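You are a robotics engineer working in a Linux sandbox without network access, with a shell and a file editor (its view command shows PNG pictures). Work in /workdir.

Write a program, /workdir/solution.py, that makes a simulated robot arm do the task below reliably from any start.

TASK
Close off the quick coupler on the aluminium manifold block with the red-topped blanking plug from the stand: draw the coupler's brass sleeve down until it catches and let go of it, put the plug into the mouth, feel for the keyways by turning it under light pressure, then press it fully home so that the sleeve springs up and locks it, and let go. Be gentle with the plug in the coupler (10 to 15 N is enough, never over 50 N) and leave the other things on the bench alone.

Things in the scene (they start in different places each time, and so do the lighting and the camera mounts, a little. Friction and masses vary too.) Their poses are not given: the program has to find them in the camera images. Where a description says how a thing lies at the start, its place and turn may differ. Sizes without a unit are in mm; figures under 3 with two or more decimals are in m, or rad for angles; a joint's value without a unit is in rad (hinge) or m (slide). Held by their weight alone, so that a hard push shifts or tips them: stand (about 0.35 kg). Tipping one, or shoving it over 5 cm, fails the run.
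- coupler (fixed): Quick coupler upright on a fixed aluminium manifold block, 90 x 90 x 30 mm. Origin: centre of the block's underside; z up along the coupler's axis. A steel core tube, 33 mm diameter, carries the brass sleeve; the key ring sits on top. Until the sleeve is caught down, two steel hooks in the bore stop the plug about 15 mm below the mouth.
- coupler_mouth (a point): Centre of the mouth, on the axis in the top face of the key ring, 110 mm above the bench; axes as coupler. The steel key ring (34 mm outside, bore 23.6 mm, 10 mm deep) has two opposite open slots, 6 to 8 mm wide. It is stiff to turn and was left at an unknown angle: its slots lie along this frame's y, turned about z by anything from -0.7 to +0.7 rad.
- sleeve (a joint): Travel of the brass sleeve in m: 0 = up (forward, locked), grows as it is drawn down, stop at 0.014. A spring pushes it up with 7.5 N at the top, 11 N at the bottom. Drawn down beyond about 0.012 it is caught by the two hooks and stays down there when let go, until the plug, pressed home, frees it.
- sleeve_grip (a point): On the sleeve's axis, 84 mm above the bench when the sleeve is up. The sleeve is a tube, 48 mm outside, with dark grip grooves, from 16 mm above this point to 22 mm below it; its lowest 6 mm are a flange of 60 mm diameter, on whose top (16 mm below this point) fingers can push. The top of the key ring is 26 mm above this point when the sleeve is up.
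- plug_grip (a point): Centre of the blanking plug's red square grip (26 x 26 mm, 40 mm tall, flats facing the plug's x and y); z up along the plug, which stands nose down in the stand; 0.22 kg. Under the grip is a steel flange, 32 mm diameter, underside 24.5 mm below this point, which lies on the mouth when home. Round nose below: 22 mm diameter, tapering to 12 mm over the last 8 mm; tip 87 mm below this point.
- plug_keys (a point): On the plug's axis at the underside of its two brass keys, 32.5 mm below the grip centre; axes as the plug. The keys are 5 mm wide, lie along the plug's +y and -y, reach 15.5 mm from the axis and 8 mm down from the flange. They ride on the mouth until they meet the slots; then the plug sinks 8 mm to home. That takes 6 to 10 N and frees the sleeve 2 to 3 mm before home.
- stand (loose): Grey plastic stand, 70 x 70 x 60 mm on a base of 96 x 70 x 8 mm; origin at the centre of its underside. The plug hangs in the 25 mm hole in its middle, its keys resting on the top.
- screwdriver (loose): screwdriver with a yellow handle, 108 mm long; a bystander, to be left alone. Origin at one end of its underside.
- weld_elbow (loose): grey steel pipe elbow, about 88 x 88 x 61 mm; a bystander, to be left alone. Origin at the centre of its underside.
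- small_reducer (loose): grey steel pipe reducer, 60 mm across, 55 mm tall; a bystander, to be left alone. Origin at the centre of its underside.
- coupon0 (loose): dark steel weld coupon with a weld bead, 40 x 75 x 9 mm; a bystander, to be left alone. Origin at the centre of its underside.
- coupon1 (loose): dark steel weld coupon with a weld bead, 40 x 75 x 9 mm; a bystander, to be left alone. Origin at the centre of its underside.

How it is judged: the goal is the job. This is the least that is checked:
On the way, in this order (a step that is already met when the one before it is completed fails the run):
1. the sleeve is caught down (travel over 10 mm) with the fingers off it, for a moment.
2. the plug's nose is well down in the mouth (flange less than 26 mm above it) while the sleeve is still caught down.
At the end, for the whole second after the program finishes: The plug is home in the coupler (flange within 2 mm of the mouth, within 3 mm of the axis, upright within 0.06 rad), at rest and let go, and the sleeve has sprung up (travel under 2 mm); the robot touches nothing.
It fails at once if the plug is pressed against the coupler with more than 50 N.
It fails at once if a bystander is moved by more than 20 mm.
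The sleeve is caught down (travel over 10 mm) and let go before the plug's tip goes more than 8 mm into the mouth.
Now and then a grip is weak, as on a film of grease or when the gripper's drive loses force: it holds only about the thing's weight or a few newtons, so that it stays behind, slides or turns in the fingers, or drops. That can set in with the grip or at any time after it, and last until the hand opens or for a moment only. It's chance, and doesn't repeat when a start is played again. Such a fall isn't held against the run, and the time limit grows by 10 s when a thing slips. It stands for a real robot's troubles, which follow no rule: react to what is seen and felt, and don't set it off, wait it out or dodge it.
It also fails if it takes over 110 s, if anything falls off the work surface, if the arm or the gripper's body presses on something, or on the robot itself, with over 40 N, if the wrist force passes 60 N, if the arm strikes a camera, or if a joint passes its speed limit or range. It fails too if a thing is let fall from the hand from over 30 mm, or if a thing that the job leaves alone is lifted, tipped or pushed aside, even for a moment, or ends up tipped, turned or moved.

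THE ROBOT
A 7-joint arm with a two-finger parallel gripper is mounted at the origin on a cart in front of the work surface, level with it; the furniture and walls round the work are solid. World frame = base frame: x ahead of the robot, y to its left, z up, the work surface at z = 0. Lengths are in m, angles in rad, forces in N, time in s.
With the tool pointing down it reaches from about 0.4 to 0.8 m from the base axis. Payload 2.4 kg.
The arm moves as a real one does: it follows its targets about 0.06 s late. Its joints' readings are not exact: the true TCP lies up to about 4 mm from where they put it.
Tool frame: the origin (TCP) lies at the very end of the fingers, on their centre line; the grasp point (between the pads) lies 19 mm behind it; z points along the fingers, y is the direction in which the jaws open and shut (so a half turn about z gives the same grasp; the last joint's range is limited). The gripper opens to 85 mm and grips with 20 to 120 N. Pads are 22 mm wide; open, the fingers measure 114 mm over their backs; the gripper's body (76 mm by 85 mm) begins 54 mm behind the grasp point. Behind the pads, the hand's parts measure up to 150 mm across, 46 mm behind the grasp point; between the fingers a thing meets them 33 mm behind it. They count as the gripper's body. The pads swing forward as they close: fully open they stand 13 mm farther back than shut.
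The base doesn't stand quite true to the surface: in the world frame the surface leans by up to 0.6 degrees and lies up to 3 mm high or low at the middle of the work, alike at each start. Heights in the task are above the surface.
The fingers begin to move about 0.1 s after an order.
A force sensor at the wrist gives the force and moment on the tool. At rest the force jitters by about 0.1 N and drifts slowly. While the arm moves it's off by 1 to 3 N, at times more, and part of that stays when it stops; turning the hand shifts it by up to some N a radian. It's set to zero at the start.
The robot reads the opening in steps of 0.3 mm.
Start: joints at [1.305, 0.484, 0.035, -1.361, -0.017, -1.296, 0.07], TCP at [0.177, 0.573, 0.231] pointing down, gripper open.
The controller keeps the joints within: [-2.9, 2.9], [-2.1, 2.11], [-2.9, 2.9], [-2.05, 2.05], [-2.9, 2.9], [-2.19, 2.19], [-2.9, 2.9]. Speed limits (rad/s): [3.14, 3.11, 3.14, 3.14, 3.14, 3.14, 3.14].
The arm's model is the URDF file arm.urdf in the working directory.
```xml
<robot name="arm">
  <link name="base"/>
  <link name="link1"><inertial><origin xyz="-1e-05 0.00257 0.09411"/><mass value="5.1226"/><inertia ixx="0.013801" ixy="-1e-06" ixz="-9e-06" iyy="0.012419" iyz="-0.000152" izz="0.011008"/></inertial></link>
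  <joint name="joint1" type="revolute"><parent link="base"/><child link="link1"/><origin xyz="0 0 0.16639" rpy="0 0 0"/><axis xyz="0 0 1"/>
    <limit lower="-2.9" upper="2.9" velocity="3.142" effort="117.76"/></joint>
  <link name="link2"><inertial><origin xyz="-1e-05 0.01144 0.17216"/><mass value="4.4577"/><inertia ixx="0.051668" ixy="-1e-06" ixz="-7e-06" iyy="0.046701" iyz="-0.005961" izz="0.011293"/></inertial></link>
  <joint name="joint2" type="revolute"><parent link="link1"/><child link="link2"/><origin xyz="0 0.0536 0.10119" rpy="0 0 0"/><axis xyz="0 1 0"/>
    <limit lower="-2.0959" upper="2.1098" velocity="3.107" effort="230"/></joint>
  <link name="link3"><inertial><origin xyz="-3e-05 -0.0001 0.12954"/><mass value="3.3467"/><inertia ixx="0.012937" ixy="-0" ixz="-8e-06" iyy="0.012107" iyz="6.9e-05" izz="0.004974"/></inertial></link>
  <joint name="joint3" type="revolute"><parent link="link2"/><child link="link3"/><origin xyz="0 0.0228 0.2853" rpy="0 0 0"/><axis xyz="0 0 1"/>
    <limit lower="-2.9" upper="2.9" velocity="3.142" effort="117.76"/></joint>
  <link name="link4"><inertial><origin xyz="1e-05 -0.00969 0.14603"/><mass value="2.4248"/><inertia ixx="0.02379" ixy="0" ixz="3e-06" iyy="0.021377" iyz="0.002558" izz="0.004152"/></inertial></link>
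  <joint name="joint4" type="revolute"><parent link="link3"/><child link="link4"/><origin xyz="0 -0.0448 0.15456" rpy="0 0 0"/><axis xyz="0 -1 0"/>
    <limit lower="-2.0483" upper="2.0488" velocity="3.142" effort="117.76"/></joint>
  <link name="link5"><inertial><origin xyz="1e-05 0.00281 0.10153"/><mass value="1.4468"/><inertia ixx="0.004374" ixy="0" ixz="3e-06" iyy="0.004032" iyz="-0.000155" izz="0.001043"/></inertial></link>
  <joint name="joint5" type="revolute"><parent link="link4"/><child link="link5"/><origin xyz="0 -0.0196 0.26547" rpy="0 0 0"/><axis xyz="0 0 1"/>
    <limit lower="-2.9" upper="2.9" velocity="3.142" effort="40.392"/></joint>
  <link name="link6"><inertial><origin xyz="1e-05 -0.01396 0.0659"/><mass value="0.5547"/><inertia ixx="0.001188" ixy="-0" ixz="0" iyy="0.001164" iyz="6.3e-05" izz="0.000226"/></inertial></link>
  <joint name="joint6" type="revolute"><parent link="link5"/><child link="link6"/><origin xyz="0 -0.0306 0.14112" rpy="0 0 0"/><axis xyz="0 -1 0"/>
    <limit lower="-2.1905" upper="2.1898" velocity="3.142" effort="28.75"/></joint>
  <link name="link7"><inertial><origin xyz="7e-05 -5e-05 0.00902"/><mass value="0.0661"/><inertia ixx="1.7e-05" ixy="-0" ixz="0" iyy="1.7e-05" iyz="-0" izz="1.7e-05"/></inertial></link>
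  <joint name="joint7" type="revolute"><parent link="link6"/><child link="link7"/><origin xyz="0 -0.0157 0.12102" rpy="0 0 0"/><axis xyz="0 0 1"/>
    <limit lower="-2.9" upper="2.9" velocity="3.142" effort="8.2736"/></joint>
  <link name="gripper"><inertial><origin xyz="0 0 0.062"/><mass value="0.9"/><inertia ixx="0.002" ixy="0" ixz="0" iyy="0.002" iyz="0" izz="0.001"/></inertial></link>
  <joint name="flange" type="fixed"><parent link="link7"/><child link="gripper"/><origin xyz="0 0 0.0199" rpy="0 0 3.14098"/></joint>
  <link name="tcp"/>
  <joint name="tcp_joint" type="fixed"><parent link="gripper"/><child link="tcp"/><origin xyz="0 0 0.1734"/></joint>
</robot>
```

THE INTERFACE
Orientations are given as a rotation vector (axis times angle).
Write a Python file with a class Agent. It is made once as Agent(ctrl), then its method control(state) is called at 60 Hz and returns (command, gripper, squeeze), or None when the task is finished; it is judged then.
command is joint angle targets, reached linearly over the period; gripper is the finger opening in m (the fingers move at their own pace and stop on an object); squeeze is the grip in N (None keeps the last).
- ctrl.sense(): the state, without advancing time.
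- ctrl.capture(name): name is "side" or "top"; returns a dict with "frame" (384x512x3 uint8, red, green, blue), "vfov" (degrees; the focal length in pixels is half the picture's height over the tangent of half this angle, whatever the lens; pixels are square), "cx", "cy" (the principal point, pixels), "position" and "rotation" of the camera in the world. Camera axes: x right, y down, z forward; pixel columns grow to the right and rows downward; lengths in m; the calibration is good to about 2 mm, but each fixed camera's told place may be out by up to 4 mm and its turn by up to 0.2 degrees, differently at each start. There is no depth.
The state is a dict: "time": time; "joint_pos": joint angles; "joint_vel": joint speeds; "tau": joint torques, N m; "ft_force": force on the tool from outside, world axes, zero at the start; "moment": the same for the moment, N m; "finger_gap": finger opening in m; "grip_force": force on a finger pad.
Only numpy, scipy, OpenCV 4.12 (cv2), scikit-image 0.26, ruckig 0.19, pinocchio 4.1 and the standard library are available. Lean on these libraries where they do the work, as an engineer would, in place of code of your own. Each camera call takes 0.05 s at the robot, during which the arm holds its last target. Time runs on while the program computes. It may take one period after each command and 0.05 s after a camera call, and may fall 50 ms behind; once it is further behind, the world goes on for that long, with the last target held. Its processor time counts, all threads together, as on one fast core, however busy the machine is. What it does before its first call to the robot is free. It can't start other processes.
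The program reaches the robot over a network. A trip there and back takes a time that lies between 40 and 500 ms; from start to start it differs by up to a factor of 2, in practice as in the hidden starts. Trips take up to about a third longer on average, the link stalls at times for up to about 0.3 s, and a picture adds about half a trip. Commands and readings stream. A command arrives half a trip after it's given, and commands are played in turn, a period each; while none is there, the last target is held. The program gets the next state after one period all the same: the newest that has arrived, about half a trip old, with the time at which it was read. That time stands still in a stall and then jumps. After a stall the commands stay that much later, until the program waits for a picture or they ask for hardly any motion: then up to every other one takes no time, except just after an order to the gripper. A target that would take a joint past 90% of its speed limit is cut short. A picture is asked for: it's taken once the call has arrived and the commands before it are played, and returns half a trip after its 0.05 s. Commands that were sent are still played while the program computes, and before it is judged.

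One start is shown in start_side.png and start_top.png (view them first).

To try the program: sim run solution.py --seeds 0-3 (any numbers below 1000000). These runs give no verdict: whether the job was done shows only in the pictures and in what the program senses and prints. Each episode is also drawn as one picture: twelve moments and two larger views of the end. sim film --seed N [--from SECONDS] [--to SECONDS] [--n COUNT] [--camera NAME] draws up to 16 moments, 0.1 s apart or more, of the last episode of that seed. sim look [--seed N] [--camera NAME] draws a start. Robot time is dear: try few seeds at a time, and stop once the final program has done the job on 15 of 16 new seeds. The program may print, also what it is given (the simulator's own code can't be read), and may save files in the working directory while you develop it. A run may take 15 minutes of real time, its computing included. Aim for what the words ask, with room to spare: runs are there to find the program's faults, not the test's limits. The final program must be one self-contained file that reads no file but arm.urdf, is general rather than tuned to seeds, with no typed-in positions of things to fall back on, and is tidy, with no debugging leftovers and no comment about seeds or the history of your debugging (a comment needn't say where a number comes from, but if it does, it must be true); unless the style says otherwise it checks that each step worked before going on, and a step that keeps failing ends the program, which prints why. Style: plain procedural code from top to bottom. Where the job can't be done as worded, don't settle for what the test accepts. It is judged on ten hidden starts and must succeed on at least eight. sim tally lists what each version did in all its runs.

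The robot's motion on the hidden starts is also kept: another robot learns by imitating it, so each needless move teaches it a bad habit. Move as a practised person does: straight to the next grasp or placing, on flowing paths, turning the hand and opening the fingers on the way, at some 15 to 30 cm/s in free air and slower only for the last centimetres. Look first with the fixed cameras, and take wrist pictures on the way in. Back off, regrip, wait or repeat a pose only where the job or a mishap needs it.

View /workdir/start_side.png

View /workdir/start_top.png

```bash
cd /workdir; ls -la; sim --help; sim run --help; sim look --help; sim film --help; nproc; python3 -V; cat arm.urdf | head -5
```

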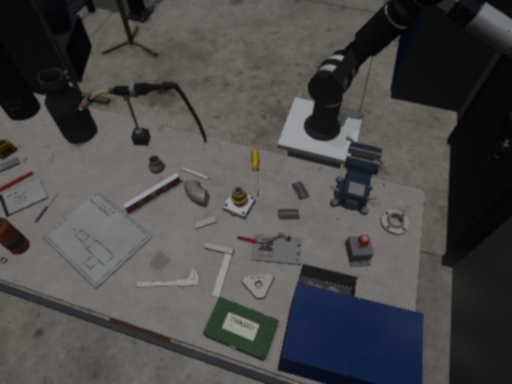

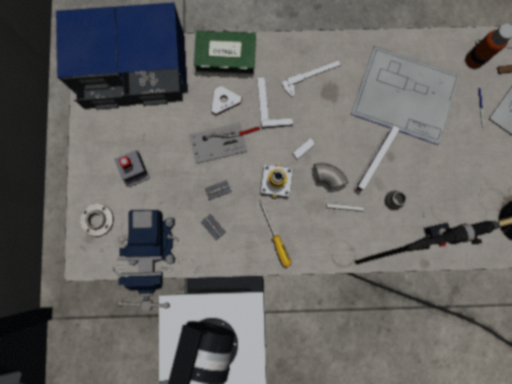

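```text
total 500
drwxr-xr-x  3 agent agent   4096 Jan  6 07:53 .
drwxr-xr-x 23 root  root    4096 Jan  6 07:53 ..
-rw-r--r--  1 agent agent   3470 Jan  1  1970 arm.urdf
drwxr-xr-x  2 agent agent   4096 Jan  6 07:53 pics
-rw-r--r--  1 agent agent 246958 Jan  1  1970 start_side.png
-rw-r--r--  1 agent agent 243716 Jan  1  1970 start_top.png
usage: sim [-h] {run,look,film,tally} ...

positional arguments:
  {run,look,film,tally}

options:
  -h, --help            show this help message and exit
usage: sim run [-h] [--seeds SEEDS] [--film] program

positional arguments:
  program

options:
  -h, --help     show this help message and exit
  --seeds SEEDS
  --film
usage: sim look [-h] [--seed SEED] [--camera CAMERA]

options:
  -h, --help       show this help message and exit
  --seed SEED
  --camera CAMERA
usage: sim film [-h] [--seed SEED] [--from START] [--to STOP] [--n N]
                [--camera CAMERA]

options:
  -h, --help       show this help message and exit
  --seed SEED
  --from START
  --to STOP
  --n N
  --camera CAMERA
4
Python 3.13.15
<robot name="arm">
  <link name="base"/>
  <link name="link1"><inertial><origin xyz="-1e-05 0.00257 0.09411"/><mass value="5.1226"/><inertia ixx="0.013801" ixy="-1e-06" ixz="-9e-06" iyy="0.012419" iyz="-0.000152" izz="0.011008"/></inertial></link>
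  <joint name="joint1" type="revolute"><parent link="base"/><child link="link1"/><origin xyz="0 0 0.16639" rpy="0 0 0"/><axis xyz="0 0 1"/>
    <limit lower="-2.9" upper="2.9" velocity="3.142" effort="117.76"/></joint>
```

```bash
cd /workdir; mkdir -p data; cat > grab.py <<'E'
import numpy as np, pickle, time, os
class Agent:
    def __init__(s, ctrl):
        s.c=ctrl
    def control(s, st):
        d={n:s.c.capture(n) for n in ("top","side")}
        d['top2']=s.c.capture('top')
        d['st']=st
        n=len(os.listdir('/workdir/data'))
        pickle.dump(d,open(f'/workdir/data/g{n}_{os.getpid()}.pkl','wb'))
        print(n,{k:{a:b for a,b in v.items() if a!='frame'} for k,v in d.items() if k!='top2'}, s.c.sense()['time'])
        return None
E
sim run grab.py --seeds 0-3; ls data pics; sim tally
```

```text
seed 0: ran (2.31 s)
  peaks (forces smoothed over 0.04 s; joint_speed as a share of its limit): {'wrist_N': 0.04, 'joint_speed': 0.0}
  printed:
    3 {'top': {'vfov': 46.78945213817512, 'cx': 254.6976435854285, 'cy': 189.12759458408357, 'position': array([ 0.2577545 , -0.10602806,  1.38577309]), 'rotation': array([-2.14155531,  2.13141072, -0.19101964])}, 'side': {'vfov': 54.07981868586356, 'cx': 255.17532055182153, 'cy': 196.0620794287944, 'position': array([1.16235728, 0.07336514, 1.19690106]), 'rotation': array([-1.64228528, -2.16985892,  0.67124734])}, 'st': {'time': 0.0, 'joint_pos': array([ 1.30466676,  0.48451027,  0.03539433, -1.36186175, -0.01701241,
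           -1.29654785,  0.07013067]), 'joint_vel': array([-0.00320593, -0.00155035, -0.00277122, -0.00037147,  0.00177454,
            0.00492483,  0.00032203]), 'tau': array([ 2.33411651e-01, -3.90566058e+01, -1.42114429e+00,  1.42961091e+01,
           -6.06733995e-01,  1.76034545e-02,  1.36242306e-02]), 'ft_force': array([0., 0., 0.]), 'moment': array([-0.00192328, -0.00124405, -0.00289292]), 'grip_force': 0.0, 'finger_gap': 0.085365}} 0.9167
seed 1: ran (2.03 s)
  peaks (forces smoothed over 0.04 s; joint_speed as a share of its limit): {'wrist_N': 0.04, 'joint_speed': 0.0}
  printed:
    0 {'top': {'vfov': 46.78945213817512, 'cx': 254.6976435854285, 'cy': 189.12759458408357, 'position': array([ 0.26002254, -0.11749195,  1.38296541]), 'rotation': array([-2.13202456,  2.17166796, -0.17065938])}, 'side': {'vfov': 54.07981868586356, 'cx': 255.17532055182153, 'cy': 196.0620794287944, 'position': array([1.17973655, 0.07871249, 1.21994109]), 'rotation': array([-1.63348265, -2.1811847 ,  0.66960718])}, 'st': {'time': 0.0, 'joint_pos': array([ 1.30468646,  0.48452832,  0.03536686, -1.36188135, -0.01700685,
           -1.29649575,  0.07009174]), 'joint_vel': array([-0.00274497, -0.00037967,  0.00324294,  0.00235557,  0.00217024,
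            0.00253208,  0.00122514]), 'tau': array([ 2.35393211e-01, -3.90418611e+01, -1.41405598e+00,  1.43136610e+01,
           -5.93599612e-01,  2.32664485e-02,  1.33933684e-02]), 'ft_force': array([0., 0., 0.]), 'moment': array([ 0.00285476, -0.00653157,  0.00193243]), 'grip_force': 0.0, 'finger_gap': 0.085365}} 0.6667
seed 2: ran (2.29 s)
  peaks (forces smoothed over 0.04 s; joint_speed as a share of its limit): {'wrist_N': 0.04, 'joint_speed': 0.0}
  printed:
    1 {'top': {'vfov': 46.78945213817512, 'cx': 254.6976435854285, 'cy': 189.12759458408357, 'position': array([ 0.24437088, -0.12388904,  1.40954191]), 'rotation': array([-2.10525717,  2.16685783, -0.17811962])}, 'side': {'vfov': 54.07981868586356, 'cx': 255.17532055182153, 'cy': 196.0620794287944, 'position': array([1.18429581, 0.07239411, 1.21474401]), 'rotation': array([-1.68321049, -2.14268221,  0.6517204 ])}, 'st': {'time': 0.0, 'joint_pos': array([ 1.30471297,  0.484529  ,  0.03537953, -1.36186358, -0.01702827,
           -1.29647995,  0.07010487]), 'joint_vel': array([ 0.00191139,  0.00087805,  0.00172855, -0.00266958,  0.0017811 ,
            0.00092364,  0.00025072]), 'tau': array([ 2.33145651e-01, -3.90553951e+01, -1.43609309e+00,  1.42959483e+01,
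           -6.02694529e-01,  1.86041556e-02, -2.32448293e-03]), 'ft_force': array([0., 0., 0.]), 'moment': array([ 0.00071896,  0.00375087, -0.00204287]), 'grip_force': 0.0, 'finger_gap': 0.085365}} 0.9
seed 3: ran (2.21 s)
  peaks (forces smoothed over 0.04 s; joint_speed as a share of its limit): {'wrist_N': 0.04, 'joint_speed': 0.0}
  printed:
    2 {'top': {'vfov': 46.78945213817512, 'cx': 254.6976435854285, 'cy': 189.12759458408357, 'position': array([ 0.25988341, -0.1244693 ,  1.40498357]), 'rotation': array([-2.1295142 ,  2.15607129, -0.16550448])}, 'side': {'vfov': 54.07981868586356, 'cx': 255.17532055182153, 'cy': 196.0620794287944, 'position': array([1.16192595, 0.06902047, 1.21096957]), 'rotation': array([-1.64404397, -2.18117489,  0.62812666])}, 'st': {'time': 0.0, 'joint_pos': array([ 1.30469387,  0.48452545,  0.03535986, -1.36186582, -0.01698034,
           -1.29650613,  0.07011108]), 'joint_vel': array([ 0.00026595,  0.00150019, -0.00078263, -0.00193563,  0.00025388,
           -0.0017787 , -0.00016036]), 'tau': array([ 2.48115355e-01, -3.90490986e+01, -1.42839505e+00,  1.42824826e+01,
           -6.03077864e-01,  2.71623438e-02,  1.64706483e-02]), 'ft_force': array([0., 0., 0.]), 'moment': array([-0.00189997, -0.0026413 , -0.00403901]), 'grip_force': 0.0, 'finger_gap': 0.085365}} 0.825
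4 run
data:
g0_920.pkl
g1_923.pkl
g2_921.pkl
g3_918.pkl

pics:
version 1, grab.py: 4 runs, on seeds 0-3; peak wrist force 0 N, highest fall 0 mm, largest shift of a thing to be left alone 0 mm
The program as it stands hasn't run.
```

```bash
cd /workdir; mkdir -p look; for s in 4 5; do sim look --seed $s; done; sim look --seed 6 --camera top; sim look --seed 6 --camera wrist; ls -la . pics; cat > v.py <<'E'
import pickle,glob,cv2,numpy as np
fs=sorted(glob.glob('data/g*.pkl'))
for c in('top','side'):
    ims=[pickle.load(open(f,'rb'))[c]['frame'][:,:,::-1] for f in fs]
    cv2.imwrite(f'look/{c}.png',cv2.resize(np.vstack([np.hstack(ims[:2]),np.hstack(ims[2:4])]),None,fx=1.5,fy=1.5,interpolation=cv2.INTER_CUBIC))
d=pickle.load(open(fs[0],'rb'));print(np.std(d['top']['frame'].astype(float)-d['top2']['frame'],axis=(0,1)))
E
python3 v.py
```

View /workdir/look/top.png

View /workdir/look/side.png

```text
picture: /workdir/pics/look_1.png
picture: /workdir/pics/look_2.png
picture: /workdir/pics/look_3.png
.:
total 512
drwxr-xr-x  5 agent agent   4096 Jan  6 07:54 .
drwxr-xr-x 23 root  root    4096 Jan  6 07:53 ..
-rw-r--r--  1 agent agent   3470 Jan  1  1970 arm.urdf
drwxr-xr-x  2 agent agent   4096 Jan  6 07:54 data
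-rw-r--r--  1 agent agent    481 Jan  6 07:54 grab.py
drwxr-xr-x  2 agent agent   4096 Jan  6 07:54 look
drwxr-xr-x  2 agent agent   4096 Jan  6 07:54 pics
-rw-r--r--  1 agent agent 246958 Jan  1  1970 start_side.png
-rw-r--r--  1 agent agent 243716 Jan  1  1970 start_top.png

pics:
total 740
drwxr-xr-x 2 agent agent   4096 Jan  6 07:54 .
drwxr-xr-x 5 agent agent   4096 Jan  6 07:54 ..
-rw-r--r-- 1 agent agent 247654 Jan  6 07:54 look_1.png
-rw-r--r-- 1 agent agent 254711 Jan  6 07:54 look_2.png
-rw-r--r-- 1 agent agent 239203 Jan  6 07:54 look_3.png
[1.23057483 1.23674341 1.2464186 ]
refused: cameras: side, top
```

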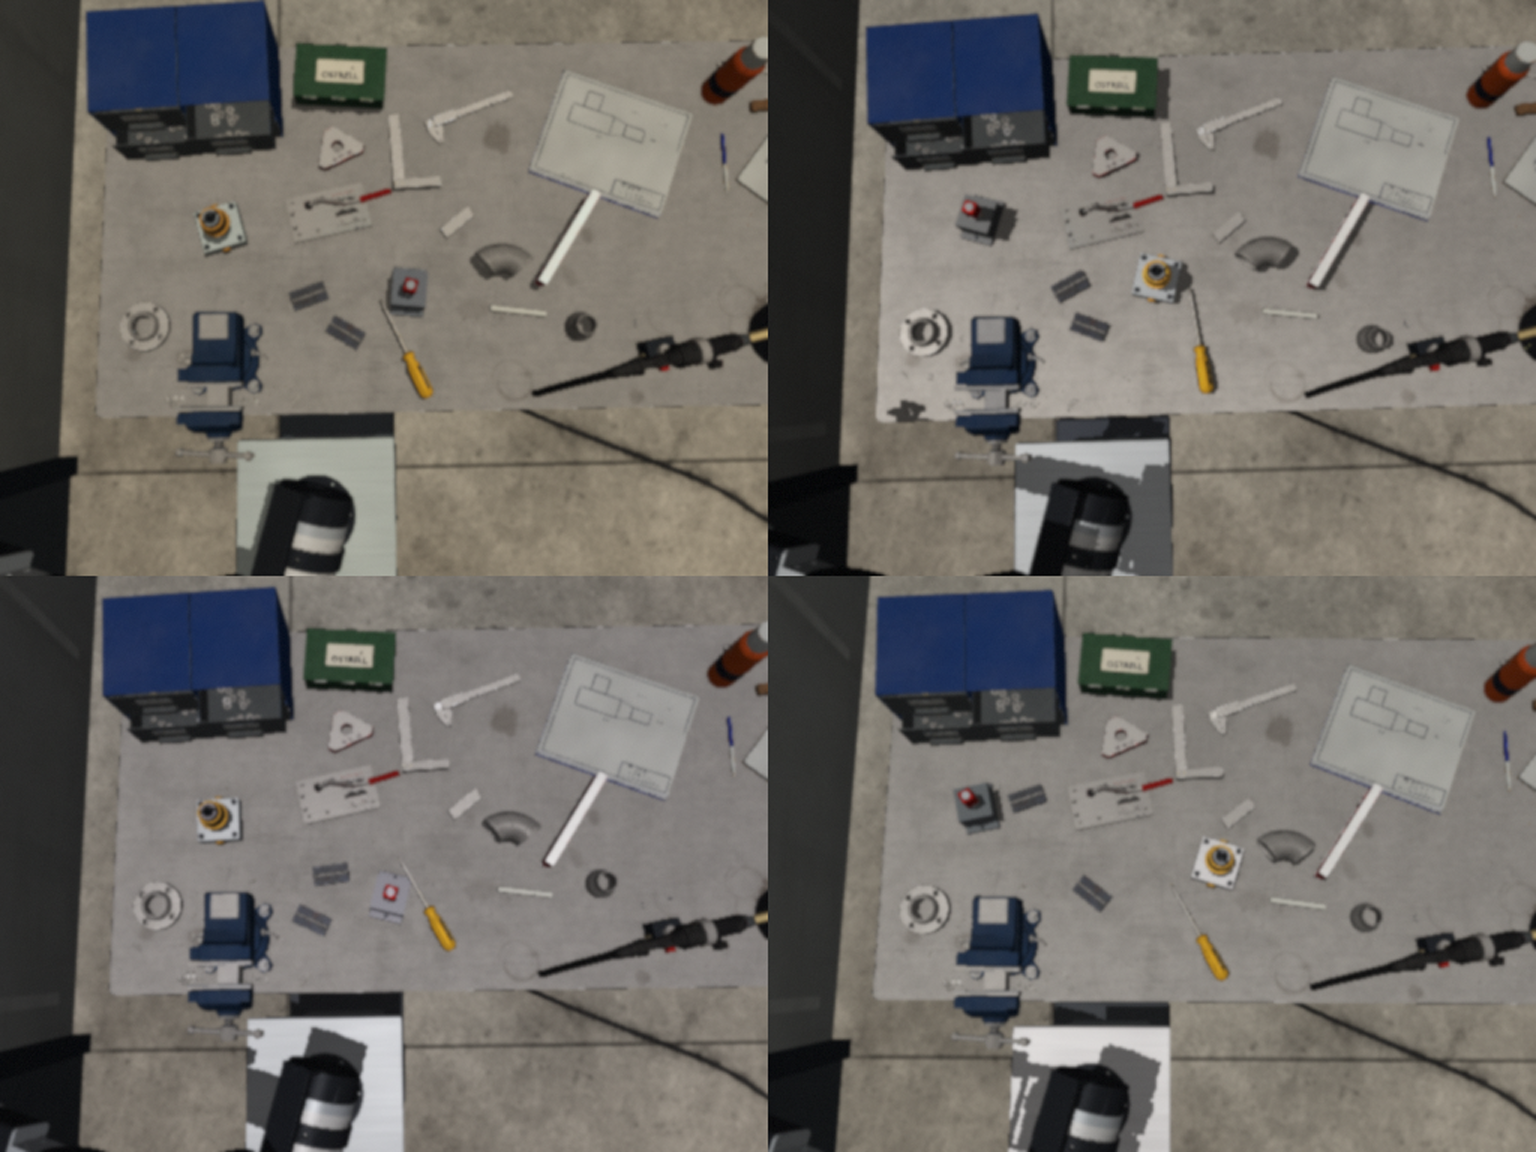

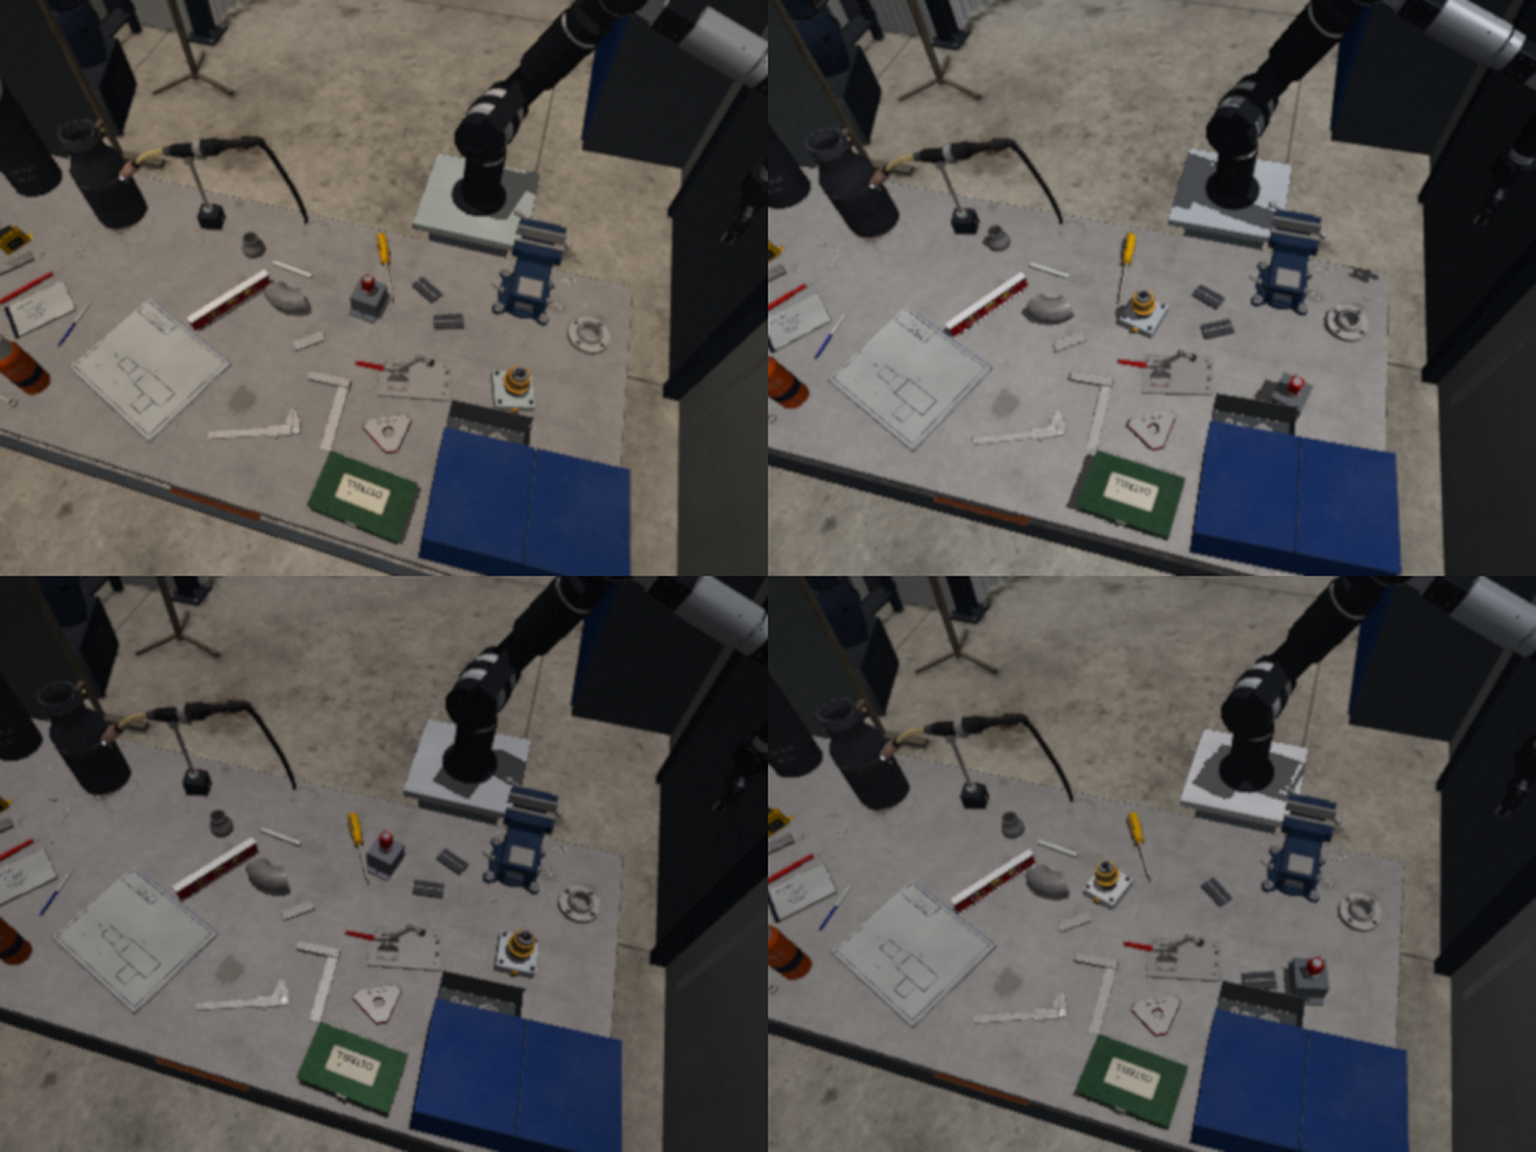

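```bash
cd /workdir; cat > v2.py <<'E'
import pickle,glob,cv2,numpy as np
from scipy.spatial.transform import Rotation as R
fs=sorted(glob.glob('data/g*.pkl'))
def ray(c,u,v,z):
    f=192/np.tan(np.radians(c['vfov'])/2); d=R.from_rotvec(c['rotation']).apply([(u-c['cx'])/f,(v-c['cy'])/f,1]); return c['position']+d*(z-c['position'][2])/d[2]
def proj(c,p):
    f=192/np.tan(np.radians(c['vfov'])/2); q=R.from_rotvec(c['rotation']).inv().apply(p-c['position']); return q[0]/q[2]*f+c['cx'],q[1]/q[2]*f+c['cy']
P=[[(215,219),(410,286)],[(1157-768,270),(970-768,208)],[(213,814-576),(391,891-576)],[(1221-768,858-576),(968-768,797-576)]]
rows=[]
for f,pp in zip(fs,P):
    d=pickle.load(open(f,'rb')); row=[]
    for (u,v) in pp:
        p=ray(d['top'],u/1.5,v/1.5,.1); print(p.round(3)); p[2]=.06
        for c in('top','side'):
            a,b=map(int,proj(d[c],p)); im=d[c]['frame'][b-24:b+24,a-24:a+24,::-1]
            row.append(cv2.resize(cv2.convertScaleAbs(im,alpha=1.4),None,fx=8,fy=8,interpolation=cv2.INTER_CUBIC))
    rows.append(np.hstack(row))
cv2.imwrite('look/z.png',np.vstack(rows))
E
python3 v2.py
```

View /workdir/look/z.png

```text
[0.582 0.191 0.1  ]
[ 0.442 -0.19   0.1  ]
[ 0.489 -0.144  0.1  ]
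[0.628 0.232 0.1  ]
[0.557 0.21  0.1  ]
[ 0.398 -0.145  0.1  ]
[ 0.483 -0.256  0.1  ]
[0.603 0.246 0.1  ]
```

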